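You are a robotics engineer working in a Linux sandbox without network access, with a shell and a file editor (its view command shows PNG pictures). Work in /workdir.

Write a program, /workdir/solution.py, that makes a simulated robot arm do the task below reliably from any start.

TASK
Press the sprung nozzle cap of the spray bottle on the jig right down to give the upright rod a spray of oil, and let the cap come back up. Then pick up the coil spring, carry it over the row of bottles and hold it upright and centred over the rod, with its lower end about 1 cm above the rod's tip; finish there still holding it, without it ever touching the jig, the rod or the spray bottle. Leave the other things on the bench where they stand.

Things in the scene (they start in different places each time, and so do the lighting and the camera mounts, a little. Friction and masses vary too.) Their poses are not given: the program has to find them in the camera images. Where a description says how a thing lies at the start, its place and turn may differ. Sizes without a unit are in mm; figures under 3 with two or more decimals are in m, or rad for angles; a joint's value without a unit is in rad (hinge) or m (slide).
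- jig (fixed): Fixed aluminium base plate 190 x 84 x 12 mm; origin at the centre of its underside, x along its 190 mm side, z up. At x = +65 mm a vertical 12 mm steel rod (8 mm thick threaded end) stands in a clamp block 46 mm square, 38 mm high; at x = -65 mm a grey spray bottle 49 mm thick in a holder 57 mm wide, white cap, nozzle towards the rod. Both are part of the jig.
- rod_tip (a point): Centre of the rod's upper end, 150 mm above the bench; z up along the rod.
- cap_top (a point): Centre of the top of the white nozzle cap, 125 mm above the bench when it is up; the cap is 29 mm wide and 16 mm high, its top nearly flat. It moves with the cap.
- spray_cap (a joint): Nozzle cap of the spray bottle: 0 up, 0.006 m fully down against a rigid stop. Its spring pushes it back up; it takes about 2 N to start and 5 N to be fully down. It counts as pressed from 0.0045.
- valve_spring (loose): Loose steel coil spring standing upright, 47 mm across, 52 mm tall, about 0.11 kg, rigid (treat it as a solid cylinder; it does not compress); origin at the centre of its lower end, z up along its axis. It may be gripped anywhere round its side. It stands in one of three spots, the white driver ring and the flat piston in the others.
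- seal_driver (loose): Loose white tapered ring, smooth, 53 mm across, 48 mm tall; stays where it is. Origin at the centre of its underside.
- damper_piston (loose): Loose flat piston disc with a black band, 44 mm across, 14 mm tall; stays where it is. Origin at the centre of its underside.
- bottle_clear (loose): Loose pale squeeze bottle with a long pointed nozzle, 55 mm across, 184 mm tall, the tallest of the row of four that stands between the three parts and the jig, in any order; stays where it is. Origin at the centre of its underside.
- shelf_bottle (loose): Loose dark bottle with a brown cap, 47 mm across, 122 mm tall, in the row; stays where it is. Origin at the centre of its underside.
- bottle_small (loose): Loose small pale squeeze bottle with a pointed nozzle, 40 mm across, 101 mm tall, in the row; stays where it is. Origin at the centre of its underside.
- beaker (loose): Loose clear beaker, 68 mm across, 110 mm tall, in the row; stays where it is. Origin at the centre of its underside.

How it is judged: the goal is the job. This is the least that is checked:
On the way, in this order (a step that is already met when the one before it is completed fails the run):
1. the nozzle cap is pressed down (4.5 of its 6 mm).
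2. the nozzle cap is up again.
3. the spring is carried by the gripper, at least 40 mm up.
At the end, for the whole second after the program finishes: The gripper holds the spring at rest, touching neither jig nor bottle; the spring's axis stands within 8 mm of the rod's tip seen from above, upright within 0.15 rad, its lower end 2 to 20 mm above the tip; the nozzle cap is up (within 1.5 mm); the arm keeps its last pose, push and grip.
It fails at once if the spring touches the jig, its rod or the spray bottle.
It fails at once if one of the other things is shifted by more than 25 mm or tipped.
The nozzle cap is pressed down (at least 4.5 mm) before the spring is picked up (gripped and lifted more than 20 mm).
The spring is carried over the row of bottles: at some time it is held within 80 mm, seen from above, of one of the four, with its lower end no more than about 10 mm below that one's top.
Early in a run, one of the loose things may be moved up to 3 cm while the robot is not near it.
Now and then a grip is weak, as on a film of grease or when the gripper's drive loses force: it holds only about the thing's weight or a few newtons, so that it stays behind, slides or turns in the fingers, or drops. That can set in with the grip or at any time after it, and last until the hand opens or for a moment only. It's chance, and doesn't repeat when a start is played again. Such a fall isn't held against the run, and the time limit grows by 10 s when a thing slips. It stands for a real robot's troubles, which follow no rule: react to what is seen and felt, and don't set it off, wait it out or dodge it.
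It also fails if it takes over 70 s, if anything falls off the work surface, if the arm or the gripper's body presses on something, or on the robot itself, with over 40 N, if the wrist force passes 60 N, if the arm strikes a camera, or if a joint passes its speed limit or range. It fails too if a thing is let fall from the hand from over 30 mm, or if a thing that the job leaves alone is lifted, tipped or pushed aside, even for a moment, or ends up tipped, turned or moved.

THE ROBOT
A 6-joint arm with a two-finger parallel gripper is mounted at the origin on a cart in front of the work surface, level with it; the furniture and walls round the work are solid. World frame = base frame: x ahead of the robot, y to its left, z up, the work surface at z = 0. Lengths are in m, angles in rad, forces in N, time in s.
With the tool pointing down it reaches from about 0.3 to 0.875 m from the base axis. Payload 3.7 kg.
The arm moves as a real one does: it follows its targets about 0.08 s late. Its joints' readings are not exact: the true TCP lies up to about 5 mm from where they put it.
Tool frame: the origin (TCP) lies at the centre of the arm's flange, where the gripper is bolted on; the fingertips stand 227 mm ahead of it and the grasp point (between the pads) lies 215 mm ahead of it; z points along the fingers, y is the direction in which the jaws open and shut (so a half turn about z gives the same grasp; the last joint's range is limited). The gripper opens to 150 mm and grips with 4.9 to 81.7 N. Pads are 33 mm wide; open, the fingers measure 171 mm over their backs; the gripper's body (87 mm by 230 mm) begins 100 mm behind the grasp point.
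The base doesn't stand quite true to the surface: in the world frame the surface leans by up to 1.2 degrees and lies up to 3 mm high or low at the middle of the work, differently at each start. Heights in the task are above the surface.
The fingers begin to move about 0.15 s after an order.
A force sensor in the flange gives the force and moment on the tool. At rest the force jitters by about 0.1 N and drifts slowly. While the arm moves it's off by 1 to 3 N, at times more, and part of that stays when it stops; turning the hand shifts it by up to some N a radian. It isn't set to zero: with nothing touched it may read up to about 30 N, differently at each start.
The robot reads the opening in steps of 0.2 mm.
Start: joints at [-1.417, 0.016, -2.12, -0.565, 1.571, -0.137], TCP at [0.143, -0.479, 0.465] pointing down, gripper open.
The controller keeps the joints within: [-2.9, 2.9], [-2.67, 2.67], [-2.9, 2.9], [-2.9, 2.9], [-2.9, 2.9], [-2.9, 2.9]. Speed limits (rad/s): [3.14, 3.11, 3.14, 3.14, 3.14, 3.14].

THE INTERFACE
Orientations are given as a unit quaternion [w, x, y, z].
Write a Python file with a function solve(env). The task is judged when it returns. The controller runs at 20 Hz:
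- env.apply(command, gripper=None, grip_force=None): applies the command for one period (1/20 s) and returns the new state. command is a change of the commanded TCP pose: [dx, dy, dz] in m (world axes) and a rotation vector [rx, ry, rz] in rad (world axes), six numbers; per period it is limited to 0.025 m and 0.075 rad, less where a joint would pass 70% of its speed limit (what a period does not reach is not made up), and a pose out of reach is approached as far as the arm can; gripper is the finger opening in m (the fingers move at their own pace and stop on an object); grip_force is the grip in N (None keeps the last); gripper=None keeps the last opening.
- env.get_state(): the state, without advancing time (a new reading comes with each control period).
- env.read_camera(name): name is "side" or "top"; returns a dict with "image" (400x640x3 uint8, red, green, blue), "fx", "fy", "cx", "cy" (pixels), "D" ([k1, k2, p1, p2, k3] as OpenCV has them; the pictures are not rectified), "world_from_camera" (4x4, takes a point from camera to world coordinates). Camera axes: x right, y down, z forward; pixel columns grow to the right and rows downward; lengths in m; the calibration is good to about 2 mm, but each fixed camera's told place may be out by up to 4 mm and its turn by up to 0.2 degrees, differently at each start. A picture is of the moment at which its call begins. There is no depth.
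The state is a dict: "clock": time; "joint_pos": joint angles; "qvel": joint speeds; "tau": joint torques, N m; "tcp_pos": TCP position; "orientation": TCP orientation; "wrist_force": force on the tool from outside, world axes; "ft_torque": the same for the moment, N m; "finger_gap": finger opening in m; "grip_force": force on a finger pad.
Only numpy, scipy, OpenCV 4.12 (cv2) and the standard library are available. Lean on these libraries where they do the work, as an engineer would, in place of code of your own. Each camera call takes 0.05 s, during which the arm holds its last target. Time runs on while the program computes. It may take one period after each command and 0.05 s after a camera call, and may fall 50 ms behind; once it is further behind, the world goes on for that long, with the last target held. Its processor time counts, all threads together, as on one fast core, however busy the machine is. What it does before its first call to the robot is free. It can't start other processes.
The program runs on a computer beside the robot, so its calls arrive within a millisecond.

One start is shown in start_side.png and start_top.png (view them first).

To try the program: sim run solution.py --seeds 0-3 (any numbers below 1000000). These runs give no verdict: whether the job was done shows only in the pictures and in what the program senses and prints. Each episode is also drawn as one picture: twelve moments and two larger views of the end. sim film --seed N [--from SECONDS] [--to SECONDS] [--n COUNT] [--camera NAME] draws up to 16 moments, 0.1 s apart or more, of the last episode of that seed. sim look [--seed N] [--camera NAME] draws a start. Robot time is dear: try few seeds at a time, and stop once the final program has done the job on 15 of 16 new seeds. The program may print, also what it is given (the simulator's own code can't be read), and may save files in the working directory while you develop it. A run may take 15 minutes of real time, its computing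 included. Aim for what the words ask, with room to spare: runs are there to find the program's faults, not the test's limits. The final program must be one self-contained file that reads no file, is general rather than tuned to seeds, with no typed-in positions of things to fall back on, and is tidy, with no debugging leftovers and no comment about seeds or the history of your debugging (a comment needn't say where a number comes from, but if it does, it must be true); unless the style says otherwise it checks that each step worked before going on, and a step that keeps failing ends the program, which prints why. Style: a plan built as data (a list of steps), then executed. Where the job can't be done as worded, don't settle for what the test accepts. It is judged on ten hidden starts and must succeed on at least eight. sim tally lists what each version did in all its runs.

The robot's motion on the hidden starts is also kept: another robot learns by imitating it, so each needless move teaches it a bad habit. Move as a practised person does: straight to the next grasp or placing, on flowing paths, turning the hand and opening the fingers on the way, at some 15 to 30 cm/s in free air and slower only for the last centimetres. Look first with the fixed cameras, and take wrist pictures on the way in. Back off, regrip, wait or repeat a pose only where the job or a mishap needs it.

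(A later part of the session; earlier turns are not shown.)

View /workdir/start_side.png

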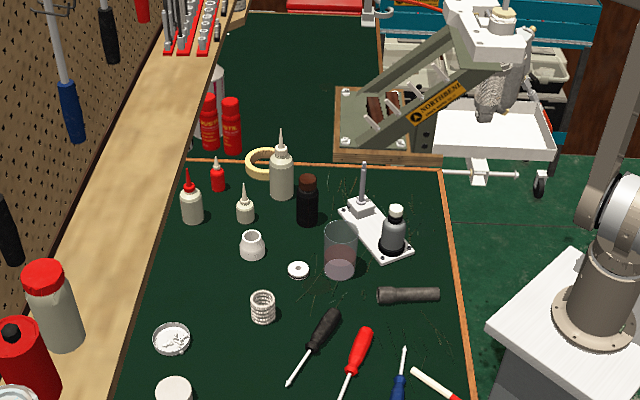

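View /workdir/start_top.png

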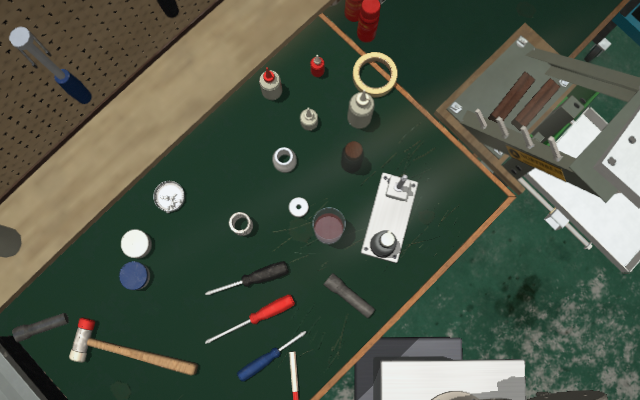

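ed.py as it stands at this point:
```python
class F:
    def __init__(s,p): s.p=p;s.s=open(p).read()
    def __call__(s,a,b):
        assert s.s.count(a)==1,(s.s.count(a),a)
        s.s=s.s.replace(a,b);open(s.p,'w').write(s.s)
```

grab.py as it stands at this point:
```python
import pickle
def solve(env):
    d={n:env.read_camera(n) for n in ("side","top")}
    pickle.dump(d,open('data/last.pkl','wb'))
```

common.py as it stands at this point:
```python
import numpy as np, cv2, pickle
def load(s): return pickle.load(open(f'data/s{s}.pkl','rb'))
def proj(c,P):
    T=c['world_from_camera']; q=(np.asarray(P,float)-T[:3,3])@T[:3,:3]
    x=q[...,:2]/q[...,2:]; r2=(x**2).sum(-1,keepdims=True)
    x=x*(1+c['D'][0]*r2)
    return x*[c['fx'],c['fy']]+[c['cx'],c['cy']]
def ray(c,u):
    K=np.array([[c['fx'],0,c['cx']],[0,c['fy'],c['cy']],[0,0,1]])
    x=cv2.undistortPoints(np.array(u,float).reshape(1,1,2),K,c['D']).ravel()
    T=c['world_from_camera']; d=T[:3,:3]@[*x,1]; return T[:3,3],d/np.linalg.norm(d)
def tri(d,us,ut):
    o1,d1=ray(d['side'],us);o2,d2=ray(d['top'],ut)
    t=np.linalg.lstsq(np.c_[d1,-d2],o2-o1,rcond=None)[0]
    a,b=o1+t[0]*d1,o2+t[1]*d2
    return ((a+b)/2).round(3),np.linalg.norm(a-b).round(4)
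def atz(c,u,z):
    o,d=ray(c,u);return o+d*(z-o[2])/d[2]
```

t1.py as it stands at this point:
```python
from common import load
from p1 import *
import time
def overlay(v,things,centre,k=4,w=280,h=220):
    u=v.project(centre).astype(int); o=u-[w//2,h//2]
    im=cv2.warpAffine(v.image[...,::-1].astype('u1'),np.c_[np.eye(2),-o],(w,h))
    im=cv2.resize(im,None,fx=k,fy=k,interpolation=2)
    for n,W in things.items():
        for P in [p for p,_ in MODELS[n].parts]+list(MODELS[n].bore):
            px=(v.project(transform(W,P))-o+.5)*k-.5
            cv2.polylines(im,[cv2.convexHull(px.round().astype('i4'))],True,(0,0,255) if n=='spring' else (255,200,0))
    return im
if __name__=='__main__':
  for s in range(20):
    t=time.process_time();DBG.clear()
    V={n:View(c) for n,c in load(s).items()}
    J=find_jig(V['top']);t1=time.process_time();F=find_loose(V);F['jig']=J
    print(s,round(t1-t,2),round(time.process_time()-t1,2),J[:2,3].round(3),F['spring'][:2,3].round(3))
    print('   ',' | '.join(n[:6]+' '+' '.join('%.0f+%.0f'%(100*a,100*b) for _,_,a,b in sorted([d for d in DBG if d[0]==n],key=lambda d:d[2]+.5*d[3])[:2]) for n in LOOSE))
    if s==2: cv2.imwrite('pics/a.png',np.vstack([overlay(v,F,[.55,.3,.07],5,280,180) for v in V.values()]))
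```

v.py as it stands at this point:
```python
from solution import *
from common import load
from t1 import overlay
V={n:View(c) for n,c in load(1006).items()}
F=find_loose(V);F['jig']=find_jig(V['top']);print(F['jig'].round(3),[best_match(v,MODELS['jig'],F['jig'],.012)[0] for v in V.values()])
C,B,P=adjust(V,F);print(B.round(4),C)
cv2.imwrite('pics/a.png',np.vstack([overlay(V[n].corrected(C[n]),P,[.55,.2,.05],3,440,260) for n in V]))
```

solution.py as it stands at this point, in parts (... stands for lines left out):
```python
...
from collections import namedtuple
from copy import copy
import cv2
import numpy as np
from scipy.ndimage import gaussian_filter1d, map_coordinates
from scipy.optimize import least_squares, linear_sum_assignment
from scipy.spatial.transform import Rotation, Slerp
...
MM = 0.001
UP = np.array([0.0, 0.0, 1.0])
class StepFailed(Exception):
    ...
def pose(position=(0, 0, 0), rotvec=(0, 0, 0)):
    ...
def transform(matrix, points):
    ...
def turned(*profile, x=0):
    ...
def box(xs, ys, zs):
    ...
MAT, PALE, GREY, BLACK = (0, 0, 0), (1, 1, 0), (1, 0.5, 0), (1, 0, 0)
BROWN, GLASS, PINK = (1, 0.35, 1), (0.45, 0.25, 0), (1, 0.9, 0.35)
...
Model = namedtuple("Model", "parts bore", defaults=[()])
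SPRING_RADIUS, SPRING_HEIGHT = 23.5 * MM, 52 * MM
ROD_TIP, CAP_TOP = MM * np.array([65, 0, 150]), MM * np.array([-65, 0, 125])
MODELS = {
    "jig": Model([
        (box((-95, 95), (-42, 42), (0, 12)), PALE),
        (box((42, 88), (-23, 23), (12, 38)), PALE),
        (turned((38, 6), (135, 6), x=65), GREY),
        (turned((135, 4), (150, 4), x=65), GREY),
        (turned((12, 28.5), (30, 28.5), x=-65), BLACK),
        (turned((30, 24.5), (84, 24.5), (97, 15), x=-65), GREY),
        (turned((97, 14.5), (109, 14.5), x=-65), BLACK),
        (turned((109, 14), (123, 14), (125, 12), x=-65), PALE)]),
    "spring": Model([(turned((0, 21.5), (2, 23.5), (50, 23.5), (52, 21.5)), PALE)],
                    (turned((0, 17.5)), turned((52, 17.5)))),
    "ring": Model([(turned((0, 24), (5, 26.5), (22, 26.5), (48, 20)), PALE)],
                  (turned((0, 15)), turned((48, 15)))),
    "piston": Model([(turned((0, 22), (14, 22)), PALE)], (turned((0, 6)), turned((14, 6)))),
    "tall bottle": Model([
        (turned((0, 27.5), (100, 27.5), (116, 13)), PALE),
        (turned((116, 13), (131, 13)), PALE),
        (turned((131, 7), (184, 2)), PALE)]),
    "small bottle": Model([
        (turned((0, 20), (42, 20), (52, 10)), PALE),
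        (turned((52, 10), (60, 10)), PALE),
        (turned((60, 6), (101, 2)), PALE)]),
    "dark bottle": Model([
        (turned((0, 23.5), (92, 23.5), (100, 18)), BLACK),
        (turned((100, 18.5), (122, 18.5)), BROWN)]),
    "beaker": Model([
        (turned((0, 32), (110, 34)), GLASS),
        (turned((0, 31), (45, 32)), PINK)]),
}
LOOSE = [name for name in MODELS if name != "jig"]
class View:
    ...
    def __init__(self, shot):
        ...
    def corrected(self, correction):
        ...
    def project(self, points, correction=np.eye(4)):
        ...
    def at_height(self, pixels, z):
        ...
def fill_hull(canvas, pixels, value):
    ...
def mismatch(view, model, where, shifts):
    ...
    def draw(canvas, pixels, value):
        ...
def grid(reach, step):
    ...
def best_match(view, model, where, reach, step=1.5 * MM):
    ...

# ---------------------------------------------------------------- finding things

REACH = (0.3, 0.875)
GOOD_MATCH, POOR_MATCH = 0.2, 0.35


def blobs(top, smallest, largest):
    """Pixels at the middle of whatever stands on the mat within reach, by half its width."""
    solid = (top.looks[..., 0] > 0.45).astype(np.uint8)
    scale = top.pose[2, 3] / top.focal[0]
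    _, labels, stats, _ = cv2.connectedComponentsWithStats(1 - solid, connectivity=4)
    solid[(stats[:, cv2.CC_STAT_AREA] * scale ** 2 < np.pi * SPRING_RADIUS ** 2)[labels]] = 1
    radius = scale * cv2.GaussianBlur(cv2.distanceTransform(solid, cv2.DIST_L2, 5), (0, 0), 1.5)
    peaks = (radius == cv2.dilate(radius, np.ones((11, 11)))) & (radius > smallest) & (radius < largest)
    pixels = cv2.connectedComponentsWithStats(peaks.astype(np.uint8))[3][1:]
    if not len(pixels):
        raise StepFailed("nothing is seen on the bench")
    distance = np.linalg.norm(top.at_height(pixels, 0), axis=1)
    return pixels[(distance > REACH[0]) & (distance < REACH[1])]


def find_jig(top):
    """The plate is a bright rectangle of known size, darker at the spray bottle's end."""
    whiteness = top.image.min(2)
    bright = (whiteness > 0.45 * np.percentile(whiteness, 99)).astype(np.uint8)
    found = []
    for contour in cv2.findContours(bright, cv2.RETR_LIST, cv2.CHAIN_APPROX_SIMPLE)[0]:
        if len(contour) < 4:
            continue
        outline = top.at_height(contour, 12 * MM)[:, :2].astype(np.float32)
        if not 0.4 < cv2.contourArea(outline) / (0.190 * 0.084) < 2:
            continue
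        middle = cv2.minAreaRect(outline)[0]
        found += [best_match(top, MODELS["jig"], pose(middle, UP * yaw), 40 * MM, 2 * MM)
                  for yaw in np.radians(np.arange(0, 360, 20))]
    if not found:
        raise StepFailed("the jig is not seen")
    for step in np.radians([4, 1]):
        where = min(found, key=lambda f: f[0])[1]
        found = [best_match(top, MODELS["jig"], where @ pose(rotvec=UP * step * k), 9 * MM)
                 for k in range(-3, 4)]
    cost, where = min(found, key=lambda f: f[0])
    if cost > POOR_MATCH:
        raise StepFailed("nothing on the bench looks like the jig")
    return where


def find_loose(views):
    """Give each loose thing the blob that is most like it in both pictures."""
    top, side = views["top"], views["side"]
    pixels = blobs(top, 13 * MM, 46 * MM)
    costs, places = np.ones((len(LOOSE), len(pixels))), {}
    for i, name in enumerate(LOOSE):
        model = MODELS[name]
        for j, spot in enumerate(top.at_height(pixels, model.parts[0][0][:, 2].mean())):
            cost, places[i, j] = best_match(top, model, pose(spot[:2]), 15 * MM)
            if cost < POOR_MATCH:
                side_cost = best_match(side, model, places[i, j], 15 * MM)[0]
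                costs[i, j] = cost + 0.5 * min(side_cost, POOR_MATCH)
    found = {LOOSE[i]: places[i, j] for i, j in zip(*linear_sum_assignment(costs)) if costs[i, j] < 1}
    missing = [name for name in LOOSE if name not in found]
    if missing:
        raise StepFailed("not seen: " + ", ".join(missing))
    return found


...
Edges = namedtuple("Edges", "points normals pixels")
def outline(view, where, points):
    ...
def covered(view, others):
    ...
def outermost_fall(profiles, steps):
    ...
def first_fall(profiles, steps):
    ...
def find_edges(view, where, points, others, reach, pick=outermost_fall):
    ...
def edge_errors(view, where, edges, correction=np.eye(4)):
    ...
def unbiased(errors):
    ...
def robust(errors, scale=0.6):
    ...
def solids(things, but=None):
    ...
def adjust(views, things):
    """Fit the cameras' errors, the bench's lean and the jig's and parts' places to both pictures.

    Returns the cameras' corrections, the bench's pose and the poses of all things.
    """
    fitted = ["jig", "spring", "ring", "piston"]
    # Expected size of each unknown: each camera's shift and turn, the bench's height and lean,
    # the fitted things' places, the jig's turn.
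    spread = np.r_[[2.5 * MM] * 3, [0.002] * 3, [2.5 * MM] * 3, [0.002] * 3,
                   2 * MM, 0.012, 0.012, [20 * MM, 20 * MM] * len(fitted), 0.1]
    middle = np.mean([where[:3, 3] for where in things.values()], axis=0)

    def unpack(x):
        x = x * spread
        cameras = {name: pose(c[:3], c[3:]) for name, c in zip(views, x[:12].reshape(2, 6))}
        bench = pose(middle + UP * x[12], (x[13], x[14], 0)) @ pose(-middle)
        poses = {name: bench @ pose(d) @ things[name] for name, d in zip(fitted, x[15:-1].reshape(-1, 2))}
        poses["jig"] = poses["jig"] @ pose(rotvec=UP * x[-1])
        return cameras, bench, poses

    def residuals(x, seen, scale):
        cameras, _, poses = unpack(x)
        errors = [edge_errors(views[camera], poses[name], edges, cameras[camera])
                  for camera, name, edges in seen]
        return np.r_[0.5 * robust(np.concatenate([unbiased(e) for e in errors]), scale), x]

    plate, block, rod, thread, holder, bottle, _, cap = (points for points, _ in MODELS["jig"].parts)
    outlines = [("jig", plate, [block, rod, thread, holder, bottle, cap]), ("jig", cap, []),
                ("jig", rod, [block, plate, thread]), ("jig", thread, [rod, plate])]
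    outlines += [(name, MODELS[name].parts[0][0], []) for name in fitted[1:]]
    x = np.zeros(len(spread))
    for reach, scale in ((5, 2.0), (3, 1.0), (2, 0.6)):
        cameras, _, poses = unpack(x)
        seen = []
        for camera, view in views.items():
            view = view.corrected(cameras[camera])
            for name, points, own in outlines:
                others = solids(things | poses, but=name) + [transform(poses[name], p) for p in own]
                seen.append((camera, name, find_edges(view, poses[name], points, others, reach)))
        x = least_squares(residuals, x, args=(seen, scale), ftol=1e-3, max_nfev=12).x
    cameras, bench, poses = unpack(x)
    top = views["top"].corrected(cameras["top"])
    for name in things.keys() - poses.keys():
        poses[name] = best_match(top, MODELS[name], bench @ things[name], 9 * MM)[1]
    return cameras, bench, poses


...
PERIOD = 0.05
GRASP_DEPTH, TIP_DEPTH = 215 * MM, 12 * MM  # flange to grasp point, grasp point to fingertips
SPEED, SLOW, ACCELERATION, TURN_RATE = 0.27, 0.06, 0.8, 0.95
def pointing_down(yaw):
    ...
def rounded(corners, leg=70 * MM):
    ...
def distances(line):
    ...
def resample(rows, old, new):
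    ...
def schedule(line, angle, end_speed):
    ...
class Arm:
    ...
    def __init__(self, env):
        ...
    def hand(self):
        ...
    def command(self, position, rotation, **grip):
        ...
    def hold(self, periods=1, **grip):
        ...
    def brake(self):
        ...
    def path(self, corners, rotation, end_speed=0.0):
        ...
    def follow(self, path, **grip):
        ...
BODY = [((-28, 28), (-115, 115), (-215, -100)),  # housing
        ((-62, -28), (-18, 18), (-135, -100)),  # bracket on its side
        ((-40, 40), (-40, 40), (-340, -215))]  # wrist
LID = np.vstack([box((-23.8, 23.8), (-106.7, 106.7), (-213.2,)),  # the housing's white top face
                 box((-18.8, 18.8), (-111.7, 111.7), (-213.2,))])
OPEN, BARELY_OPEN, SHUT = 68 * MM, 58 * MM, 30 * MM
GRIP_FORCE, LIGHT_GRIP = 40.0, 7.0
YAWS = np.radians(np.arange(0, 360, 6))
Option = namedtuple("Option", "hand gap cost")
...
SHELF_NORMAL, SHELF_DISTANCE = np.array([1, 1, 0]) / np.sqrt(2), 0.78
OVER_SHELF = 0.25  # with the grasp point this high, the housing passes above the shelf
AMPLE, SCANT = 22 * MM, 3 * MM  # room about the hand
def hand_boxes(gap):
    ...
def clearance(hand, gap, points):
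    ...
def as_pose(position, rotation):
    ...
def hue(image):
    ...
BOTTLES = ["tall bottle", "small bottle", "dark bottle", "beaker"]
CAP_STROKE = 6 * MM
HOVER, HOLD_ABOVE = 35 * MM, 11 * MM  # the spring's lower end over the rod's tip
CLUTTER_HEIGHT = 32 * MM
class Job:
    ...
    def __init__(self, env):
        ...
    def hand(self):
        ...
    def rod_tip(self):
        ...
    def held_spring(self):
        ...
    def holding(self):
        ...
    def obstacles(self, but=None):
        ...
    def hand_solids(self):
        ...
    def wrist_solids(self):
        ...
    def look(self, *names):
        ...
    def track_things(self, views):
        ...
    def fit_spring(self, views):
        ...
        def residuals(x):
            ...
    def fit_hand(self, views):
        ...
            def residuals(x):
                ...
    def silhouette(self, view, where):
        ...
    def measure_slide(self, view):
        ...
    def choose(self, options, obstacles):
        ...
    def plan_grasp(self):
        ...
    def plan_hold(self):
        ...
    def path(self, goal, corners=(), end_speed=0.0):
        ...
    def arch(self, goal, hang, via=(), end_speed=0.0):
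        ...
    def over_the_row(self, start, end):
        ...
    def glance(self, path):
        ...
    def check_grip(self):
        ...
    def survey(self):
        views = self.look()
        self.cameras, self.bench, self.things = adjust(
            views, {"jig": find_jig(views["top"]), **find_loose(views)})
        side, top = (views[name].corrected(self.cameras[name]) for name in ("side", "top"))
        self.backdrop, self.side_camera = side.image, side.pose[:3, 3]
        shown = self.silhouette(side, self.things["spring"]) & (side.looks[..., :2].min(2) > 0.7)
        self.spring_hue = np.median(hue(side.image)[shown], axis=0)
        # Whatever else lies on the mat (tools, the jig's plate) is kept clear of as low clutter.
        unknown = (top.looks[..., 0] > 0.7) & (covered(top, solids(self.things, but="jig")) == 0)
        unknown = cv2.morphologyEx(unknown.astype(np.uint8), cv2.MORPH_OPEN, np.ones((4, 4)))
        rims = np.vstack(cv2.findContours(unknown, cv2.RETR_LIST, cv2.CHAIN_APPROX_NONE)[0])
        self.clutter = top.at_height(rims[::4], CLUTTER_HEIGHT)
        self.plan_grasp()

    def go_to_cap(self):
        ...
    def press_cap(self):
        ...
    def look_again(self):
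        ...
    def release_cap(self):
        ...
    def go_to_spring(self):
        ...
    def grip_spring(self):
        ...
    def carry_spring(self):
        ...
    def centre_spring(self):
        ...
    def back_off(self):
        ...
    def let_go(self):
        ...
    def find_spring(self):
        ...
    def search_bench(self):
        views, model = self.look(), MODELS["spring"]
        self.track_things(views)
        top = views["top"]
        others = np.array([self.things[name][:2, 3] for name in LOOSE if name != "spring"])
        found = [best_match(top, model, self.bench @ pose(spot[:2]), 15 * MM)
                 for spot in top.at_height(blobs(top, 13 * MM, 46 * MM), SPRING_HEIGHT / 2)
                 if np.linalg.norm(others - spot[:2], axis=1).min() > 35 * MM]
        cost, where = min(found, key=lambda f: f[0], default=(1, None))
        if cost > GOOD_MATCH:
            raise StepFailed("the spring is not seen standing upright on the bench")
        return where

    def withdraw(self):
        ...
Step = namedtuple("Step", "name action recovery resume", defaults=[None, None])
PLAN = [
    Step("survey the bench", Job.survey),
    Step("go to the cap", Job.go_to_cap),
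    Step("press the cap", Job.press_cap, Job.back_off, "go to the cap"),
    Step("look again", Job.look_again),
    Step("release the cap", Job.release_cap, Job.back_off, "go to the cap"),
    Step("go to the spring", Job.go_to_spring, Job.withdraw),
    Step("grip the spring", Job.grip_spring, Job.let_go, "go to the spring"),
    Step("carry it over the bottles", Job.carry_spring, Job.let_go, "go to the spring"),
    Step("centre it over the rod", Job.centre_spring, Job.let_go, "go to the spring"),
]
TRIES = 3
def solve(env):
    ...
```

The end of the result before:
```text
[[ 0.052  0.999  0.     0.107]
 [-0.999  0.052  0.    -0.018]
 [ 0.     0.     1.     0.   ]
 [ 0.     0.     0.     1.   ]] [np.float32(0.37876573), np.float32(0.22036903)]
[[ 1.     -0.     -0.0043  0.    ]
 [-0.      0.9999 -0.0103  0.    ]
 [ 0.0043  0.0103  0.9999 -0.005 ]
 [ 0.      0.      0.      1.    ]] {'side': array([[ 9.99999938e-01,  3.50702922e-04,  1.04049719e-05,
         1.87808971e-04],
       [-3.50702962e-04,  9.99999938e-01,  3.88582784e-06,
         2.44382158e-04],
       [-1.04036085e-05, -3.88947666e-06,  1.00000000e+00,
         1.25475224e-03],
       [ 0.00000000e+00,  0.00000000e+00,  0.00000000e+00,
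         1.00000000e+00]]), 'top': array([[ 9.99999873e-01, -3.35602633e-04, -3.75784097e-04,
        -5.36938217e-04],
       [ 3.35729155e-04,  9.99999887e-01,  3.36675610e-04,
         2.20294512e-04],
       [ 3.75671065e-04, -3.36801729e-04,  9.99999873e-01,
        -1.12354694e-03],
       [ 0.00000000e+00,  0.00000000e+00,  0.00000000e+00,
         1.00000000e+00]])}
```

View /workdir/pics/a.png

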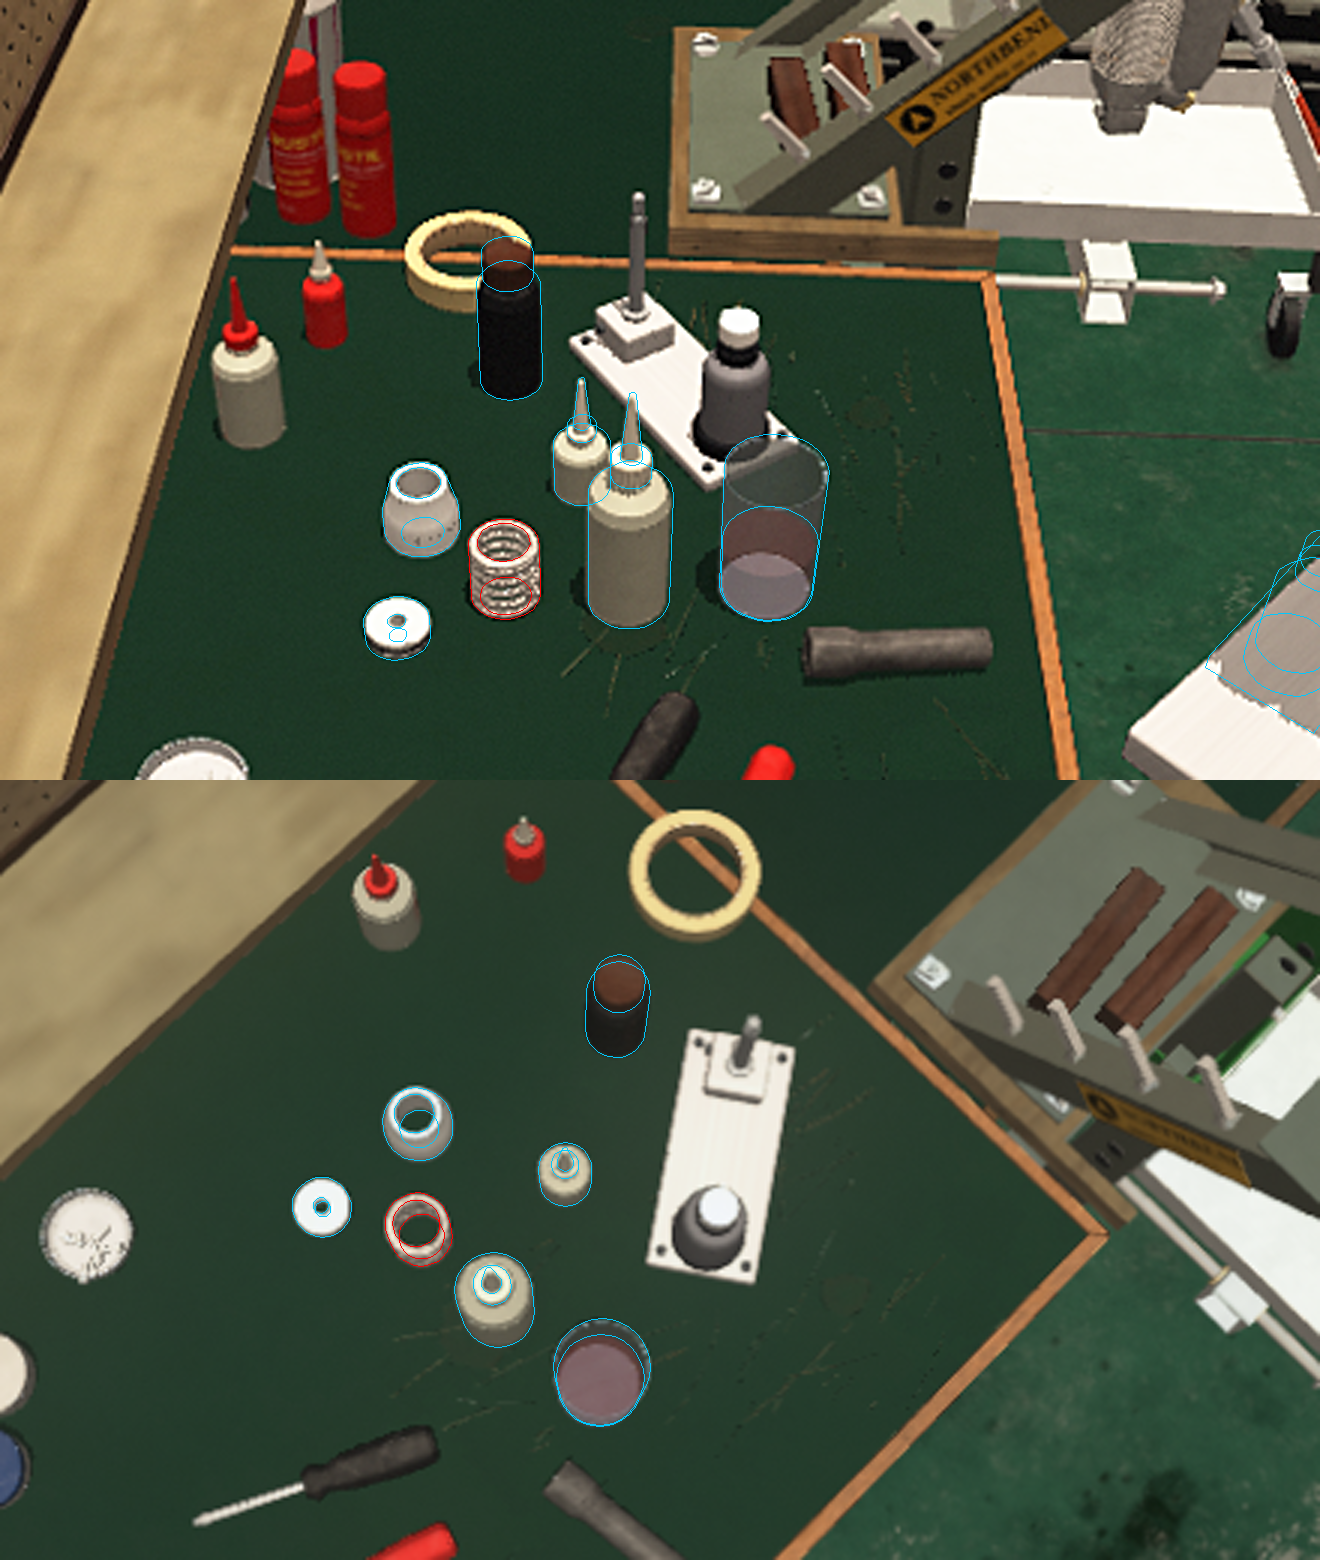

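```bash
cd /workdir; python3 - <<'E'
from ed import F
R=F('solution.py')
a=R.s.index("def find_jig");b=R.s.index("def find_loose")
R(R.s[a:b],'''def find_jig(views):
    """Of the bright patches of about the plate's size within reach, the one most like the jig."""
    top, model = views["top"], MODELS["jig"]
    whiteness = top.image.min(2)
    bright = (whiteness > 0.45 * np.percentile(whiteness, 99)).astype(np.uint8)
    found = []
    for contour in cv2.findContours(bright, cv2.RETR_LIST, cv2.CHAIN_APPROX_SIMPLE)[0]:
        if len(contour) < 4:
            continue
        patch = top.at_height(contour, 12 * MM)[:, :2].astype(np.float32)
        where = pose(cv2.minAreaRect(patch)[0])
        if not (0.5 < cv2.contourArea(patch) / (0.190 * 0.084) < 2 and within_reach(where[:2, 3])):
            continue
        for turns, reach in ((range(0, 360, 15), 40 * MM), (range(-9, 10, 3), 9 * MM), ((-1, 0, 1), 6 * MM)):
            cost, where = best_of(best_match(top, model, where @ pose(rotvec=UP * turn), reach)
                                  for turn in np.radians(turns))
        if cost < POOR_MATCH:
            found.append((cost + 0.5 * best_match(views["side"], model, where, 15 * MM)[0], where))
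    if not found:
        raise StepFailed("nothing on the bench looks like the jig")
    return best_of(found)[1]


''')
R('''def blobs(''','''def within_reach(places):
    distance = np.linalg.norm(places, axis=-1)
    return (distance > REACH[0]) & (distance < REACH[1])


def best_of(matches):
    return min(matches, key=lambda match: match[0], default=(np.inf, None))


def blobs(''')
R('''    distance = np.linalg.norm(top.at_height(pixels, 0), axis=1)
    return pixels[(distance > REACH[0]) & (distance < REACH[1])]''','''    return pixels[within_reach(top.at_height(pixels, 0))]''')
R("min(found, key=lambda f: f[0], default=(1, None))","best_of(found)")
R('find_jig(views["top"])','find_jig(views)')
R('''    top = views["top"].corrected(cameras["top"])
''','''    for wanted in ("jig", "spring"):
        fitting = sum(np.sum(np.abs(edge_errors(views[camera], poses[name], edges, cameras[camera])) < 1.2)
                      for camera, name, edges in seen if name == wanted)
        if fitting < {"jig": 150, "spring": 45}[wanted]:
            raise StepFailed(f"the {wanted}'s outline is not borne out by the pictures")
    top = views["top"].corrected(cameras["top"])
''')
E
cat > grab.py <<'E'
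import pickle,time
def solve(env):
    pickle.dump({n:env.read_camera(n) for n in ("side","top")},open('data/sg%d.pkl'%(time.time()*1e6),'wb'))
E
sim run grab.py --seeds 100-129 | tail -1
cat > v.py <<'E'
import glob,time
src=open('solution.py').read()
src=src.replace('    if not found:\n','    D.append(sorted(round(float(f[0]),2) for f in found))\n    if not found:\n').replace('        if fitting <','        D.append(int(fitting))\n        if fitting <').replace('    missing = [','''    r,c=linear_sum_assignment(costs);m=[]
    for i,j in zip(r,c):
        k=costs.copy();k[i,j]=1;m.append(k[linear_sum_assignment(k)].sum()-costs[r,c].sum())
    D.append('margin spring %.2f any %.2f worst %.2f'%(m[0],min(m),costs[r,c].max()))
    missing = [''')
D=[];exec(src)
from common import load
from t1 import overlay
T=[]
for f in sorted(glob.glob('data/s*.pkl')):
    s=f[6:-4];D.clear();t=time.process_time();V={n:View(c) for n,c in load(s).items()}
    try: C,B,P=adjust(V,{'jig':find_jig(V),**find_loose(V)})
    except StepFailed as e: print(s,'FAIL',e,D);continue
    print(s[-5:],'%.2f'%(time.process_time()-t),D,P['jig'][:2,3].round(2),int(np.degrees(np.arctan2(P['jig'][1,0],P['jig'][0,0]))))
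    if s[0]=='g':T.append(overlay(V['side'].corrected(C['side']),P,[.53,.27,.05],1,310,230))
cv2.imwrite('pics/a.png',np.vstack([np.hstack(T[i:i+6]) for i in range(0,len(T)-5,6)]))
E
OMP_NUM_THREADS=1 python3 v.py
```

View /workdir/pics/a.png

```text
30 run
0 0.94 [[0.1, 0.63], 'margin spring 0.30 any 0.19 worst 0.27', 308, 95] [0.5  0.18] -19
1 0.81 [[0.12, 0.6], 'margin spring 0.25 any 0.17 worst 0.26', 276, 99] [0.56 0.21] 17
10 0.63 [[0.15], 'margin spring 0.25 any 0.14 worst 0.23', 283, 99] [0.53 0.1 ] -14
1006 0.74 [[0.11], 'margin spring 0.26 any 0.25 worst 0.25', 227, 108] [0.58 0.15] -10
11 0.89 [[0.14, 0.59], 'margin spring 0.27 any 0.25 worst 0.25', 306, 110] [0.51 0.06] -18
12 0.71 [[0.12], 'margin spring 0.26 any 0.22 worst 0.29', 268, 103] [0.6  0.19] -12
13 0.78 [[0.11, 0.68], 'margin spring 0.31 any 0.21 worst 0.28', 269, 112] [0.6  0.14] -9
14 0.77 [[0.12], 'margin spring 0.36 any 0.14 worst 0.31', 274, 116] [0.61 0.13] 14
15 0.84 [[0.17, 0.62], 'margin spring 0.27 any 0.18 worst 0.29', 252, 114] [0.55 0.09] -18
16 1.02 [[0.16, 0.57, 0.62], 'margin spring 0.31 any 0.21 worst 0.24', 249, 107] [0.58 0.1 ] -6
17 0.92 [[0.18, 0.51, 0.63], 'margin spring 0.29 any 0.17 worst 0.23', 273, 107] [0.56 0.08] -5
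18 0.77 [[0.11], 'margin spring 0.28 any 0.27 worst 0.37', 265, 111] [0.47 0.08] -16
19 0.61 [[0.18], 'margin spring 0.22 any 0.18 worst 0.24', 261, 101] [0.52 0.04] -17
2 0.93 [[0.17, 0.58], 'margin spring 0.25 any 0.22 worst 0.23', 287, 99] [0.55 0.08] -16
3 0.91 [[0.14, 0.59], 'margin spring 0.24 any 0.22 worst 0.23', 267, 94] [0.5  0.05] 3
4 1.18 [[0.16, 0.51, 0.58, 0.63], 'margin spring 0.27 any 0.20 worst 0.25', 255, 101] [0.53 0.07] -16
5 0.64 [[0.17], 'margin spring 0.32 any 0.18 worst 0.28', 217, 111] [0.61 0.13] -8
6 0.72 [[0.1], 'margin spring 0.24 any 0.24 worst 0.25', 260, 93] [0.57 0.16] -5
7 0.75 [[0.12], 'margin spring 0.30 any 0.26 worst 0.32', 255, 113] [0.53 0.22] -10
8 0.68 [[0.13], 'margin spring 0.27 any 0.13 worst 0.31', 266, 113] [0.47 0.14] 11
9 0.87 [[0.14, 0.54, 0.63], 'margin spring 0.33 any 0.16 worst 0.26', 264, 111] [0.56 0.11] 11
69131 0.92 [[0.15, 0.57], 'margin spring 0.24 any 0.24 worst 0.19', 308, 104] [0.54 0.05] -8
14149 0.57 [[0.23], 'margin spring 0.30 any 0.14 worst 0.26', 247, 113] [0.55 0.13] -18
44725 0.73 [[0.15], 'margin spring 0.22 any 0.22 worst 0.34', 227, 60] [0.62 0.13] 14
94899 0.68 [[0.2], 'margin spring 0.28 any 0.16 worst 0.31', 242, 113] [0.57 0.2 ] 3
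02694 0.61 [[0.14], 'margin spring 0.27 any 0.24 worst 0.21', 281, 98] [0.52 0.08] -14
36666 0.96 [[0.18, 0.55, 0.65], 'margin spring 0.35 any 0.27 worst 0.28', 271, 111] [0.49 0.04] 9
37345 0.87 [[0.15, 0.51, 0.63], 'margin spring 0.27 any 0.23 worst 0.26', 224, 107] [0.61 0.23] 0
04851 0.71 [[0.16], 'margin spring 0.28 any 0.19 worst 0.26', 293, 111] [0.54 0.1 ] -1
76076 0.70 [[0.11], 'margin spring 0.28 any 0.25 worst 0.28', 291, 104] [0.53 0.13] -5
39957 1.20 [[0.13, 0.49, 0.61, 0.62], 'margin spring 0.27 any 0.21 worst 0.25', 261, 99] [0.54 0.09] -6
18077 0.96 [[0.14, 0.61], 'margin spring 0.27 any 0.09 worst 0.35', 275, 92] [0.54 0.14] 6
47433 0.93 [[0.12, 0.59], 'margin spring 0.30 any 0.20 worst 0.24', 286, 120] [0.58 0.17] 0
15553 0.90 [[0.17, 0.65], 'margin spring 0.23 any 0.21 worst 0.25', 272, 90] [0.5  0.18] -19
95867 0.95 [[0.13, 0.64], 'margin spring 0.28 any 0.17 worst 0.27', 273, 93] [0.47 0.14] 4
61741 1.19 [[0.15, 0.54, 0.58, 0.6], 'margin spring 0.23 any 0.19 worst 0.26', 260, 88] [0.51 0.04] 8
18393 1.14 [[0.14, 0.54, 0.61, 0.63], 'margin spring 0.27 any 0.04 worst 0.32', 259, 99] [0.6  0.17] 12
57966 0.60 [[0.14], 'margin spring 0.23 any 0.17 worst 0.28', 260, 98] [0.51 0.07] 17
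64681 0.90 [[0.15, 0.62], 'margin spring 0.24 any 0.17 worst 0.27', 279, 110] [0.61 0.12] -5
94666 0.64 [[0.15], 'margin spring 0.31 any 0.18 worst 0.27', 264, 106] [0.46 0.19] -14
08554 0.86 [[0.11, 0.59], 'margin spring 0.35 any 0.24 worst 0.24', 246, 108] [0.57 0.25] -11
11711 0.62 [[0.14], 'margin spring 0.31 any 0.22 worst 0.30', 236, 104] [0.57 0.14] 6
34699 0.75 [[0.16, 0.69], 'margin spring 0.25 any 0.21 worst 0.24', 275, 92] [0.53 0.04] 3
86606 0.65 [[0.11], 'margin spring 0.26 any 0.13 worst 0.28', 279, 107] [0.45 0.15] -11
58369 0.90 [[0.13], 'margin spring 0.26 any 0.19 worst 0.23', 306, 95] [0.5  0.08] -12
02406 0.79 [[0.15, 0.55], 'margin spring 0.25 any 0.19 worst 0.26', 262, 107] [0.53 0.09] 10
16908 1.10 [[0.15, 0.54, 0.63, 0.67], 'margin spring 0.24 any 0.11 worst 0.34', 255, 95] [0.51 0.06] -12
25929 0.81 [[0.11, 0.59], 'margin spring 0.35 any 0.13 worst 0.30', 273, 111] [0.52 0.15] 19
19644 0.69 [[0.11], 'margin spring 0.30 any 0.25 worst 0.19', 274, 114] [0.52 0.09] 16
12878 0.58 [[0.13], 'margin spring 0.27 any 0.22 worst 0.22', 231, 108] [0.58 0.13] -3
83635 1.12 [[0.15, 0.55, 0.56, 0.65], 'margin spring 0.24 any 0.06 worst 0.39', 278, 97] [0.56 0.1 ] 15
```

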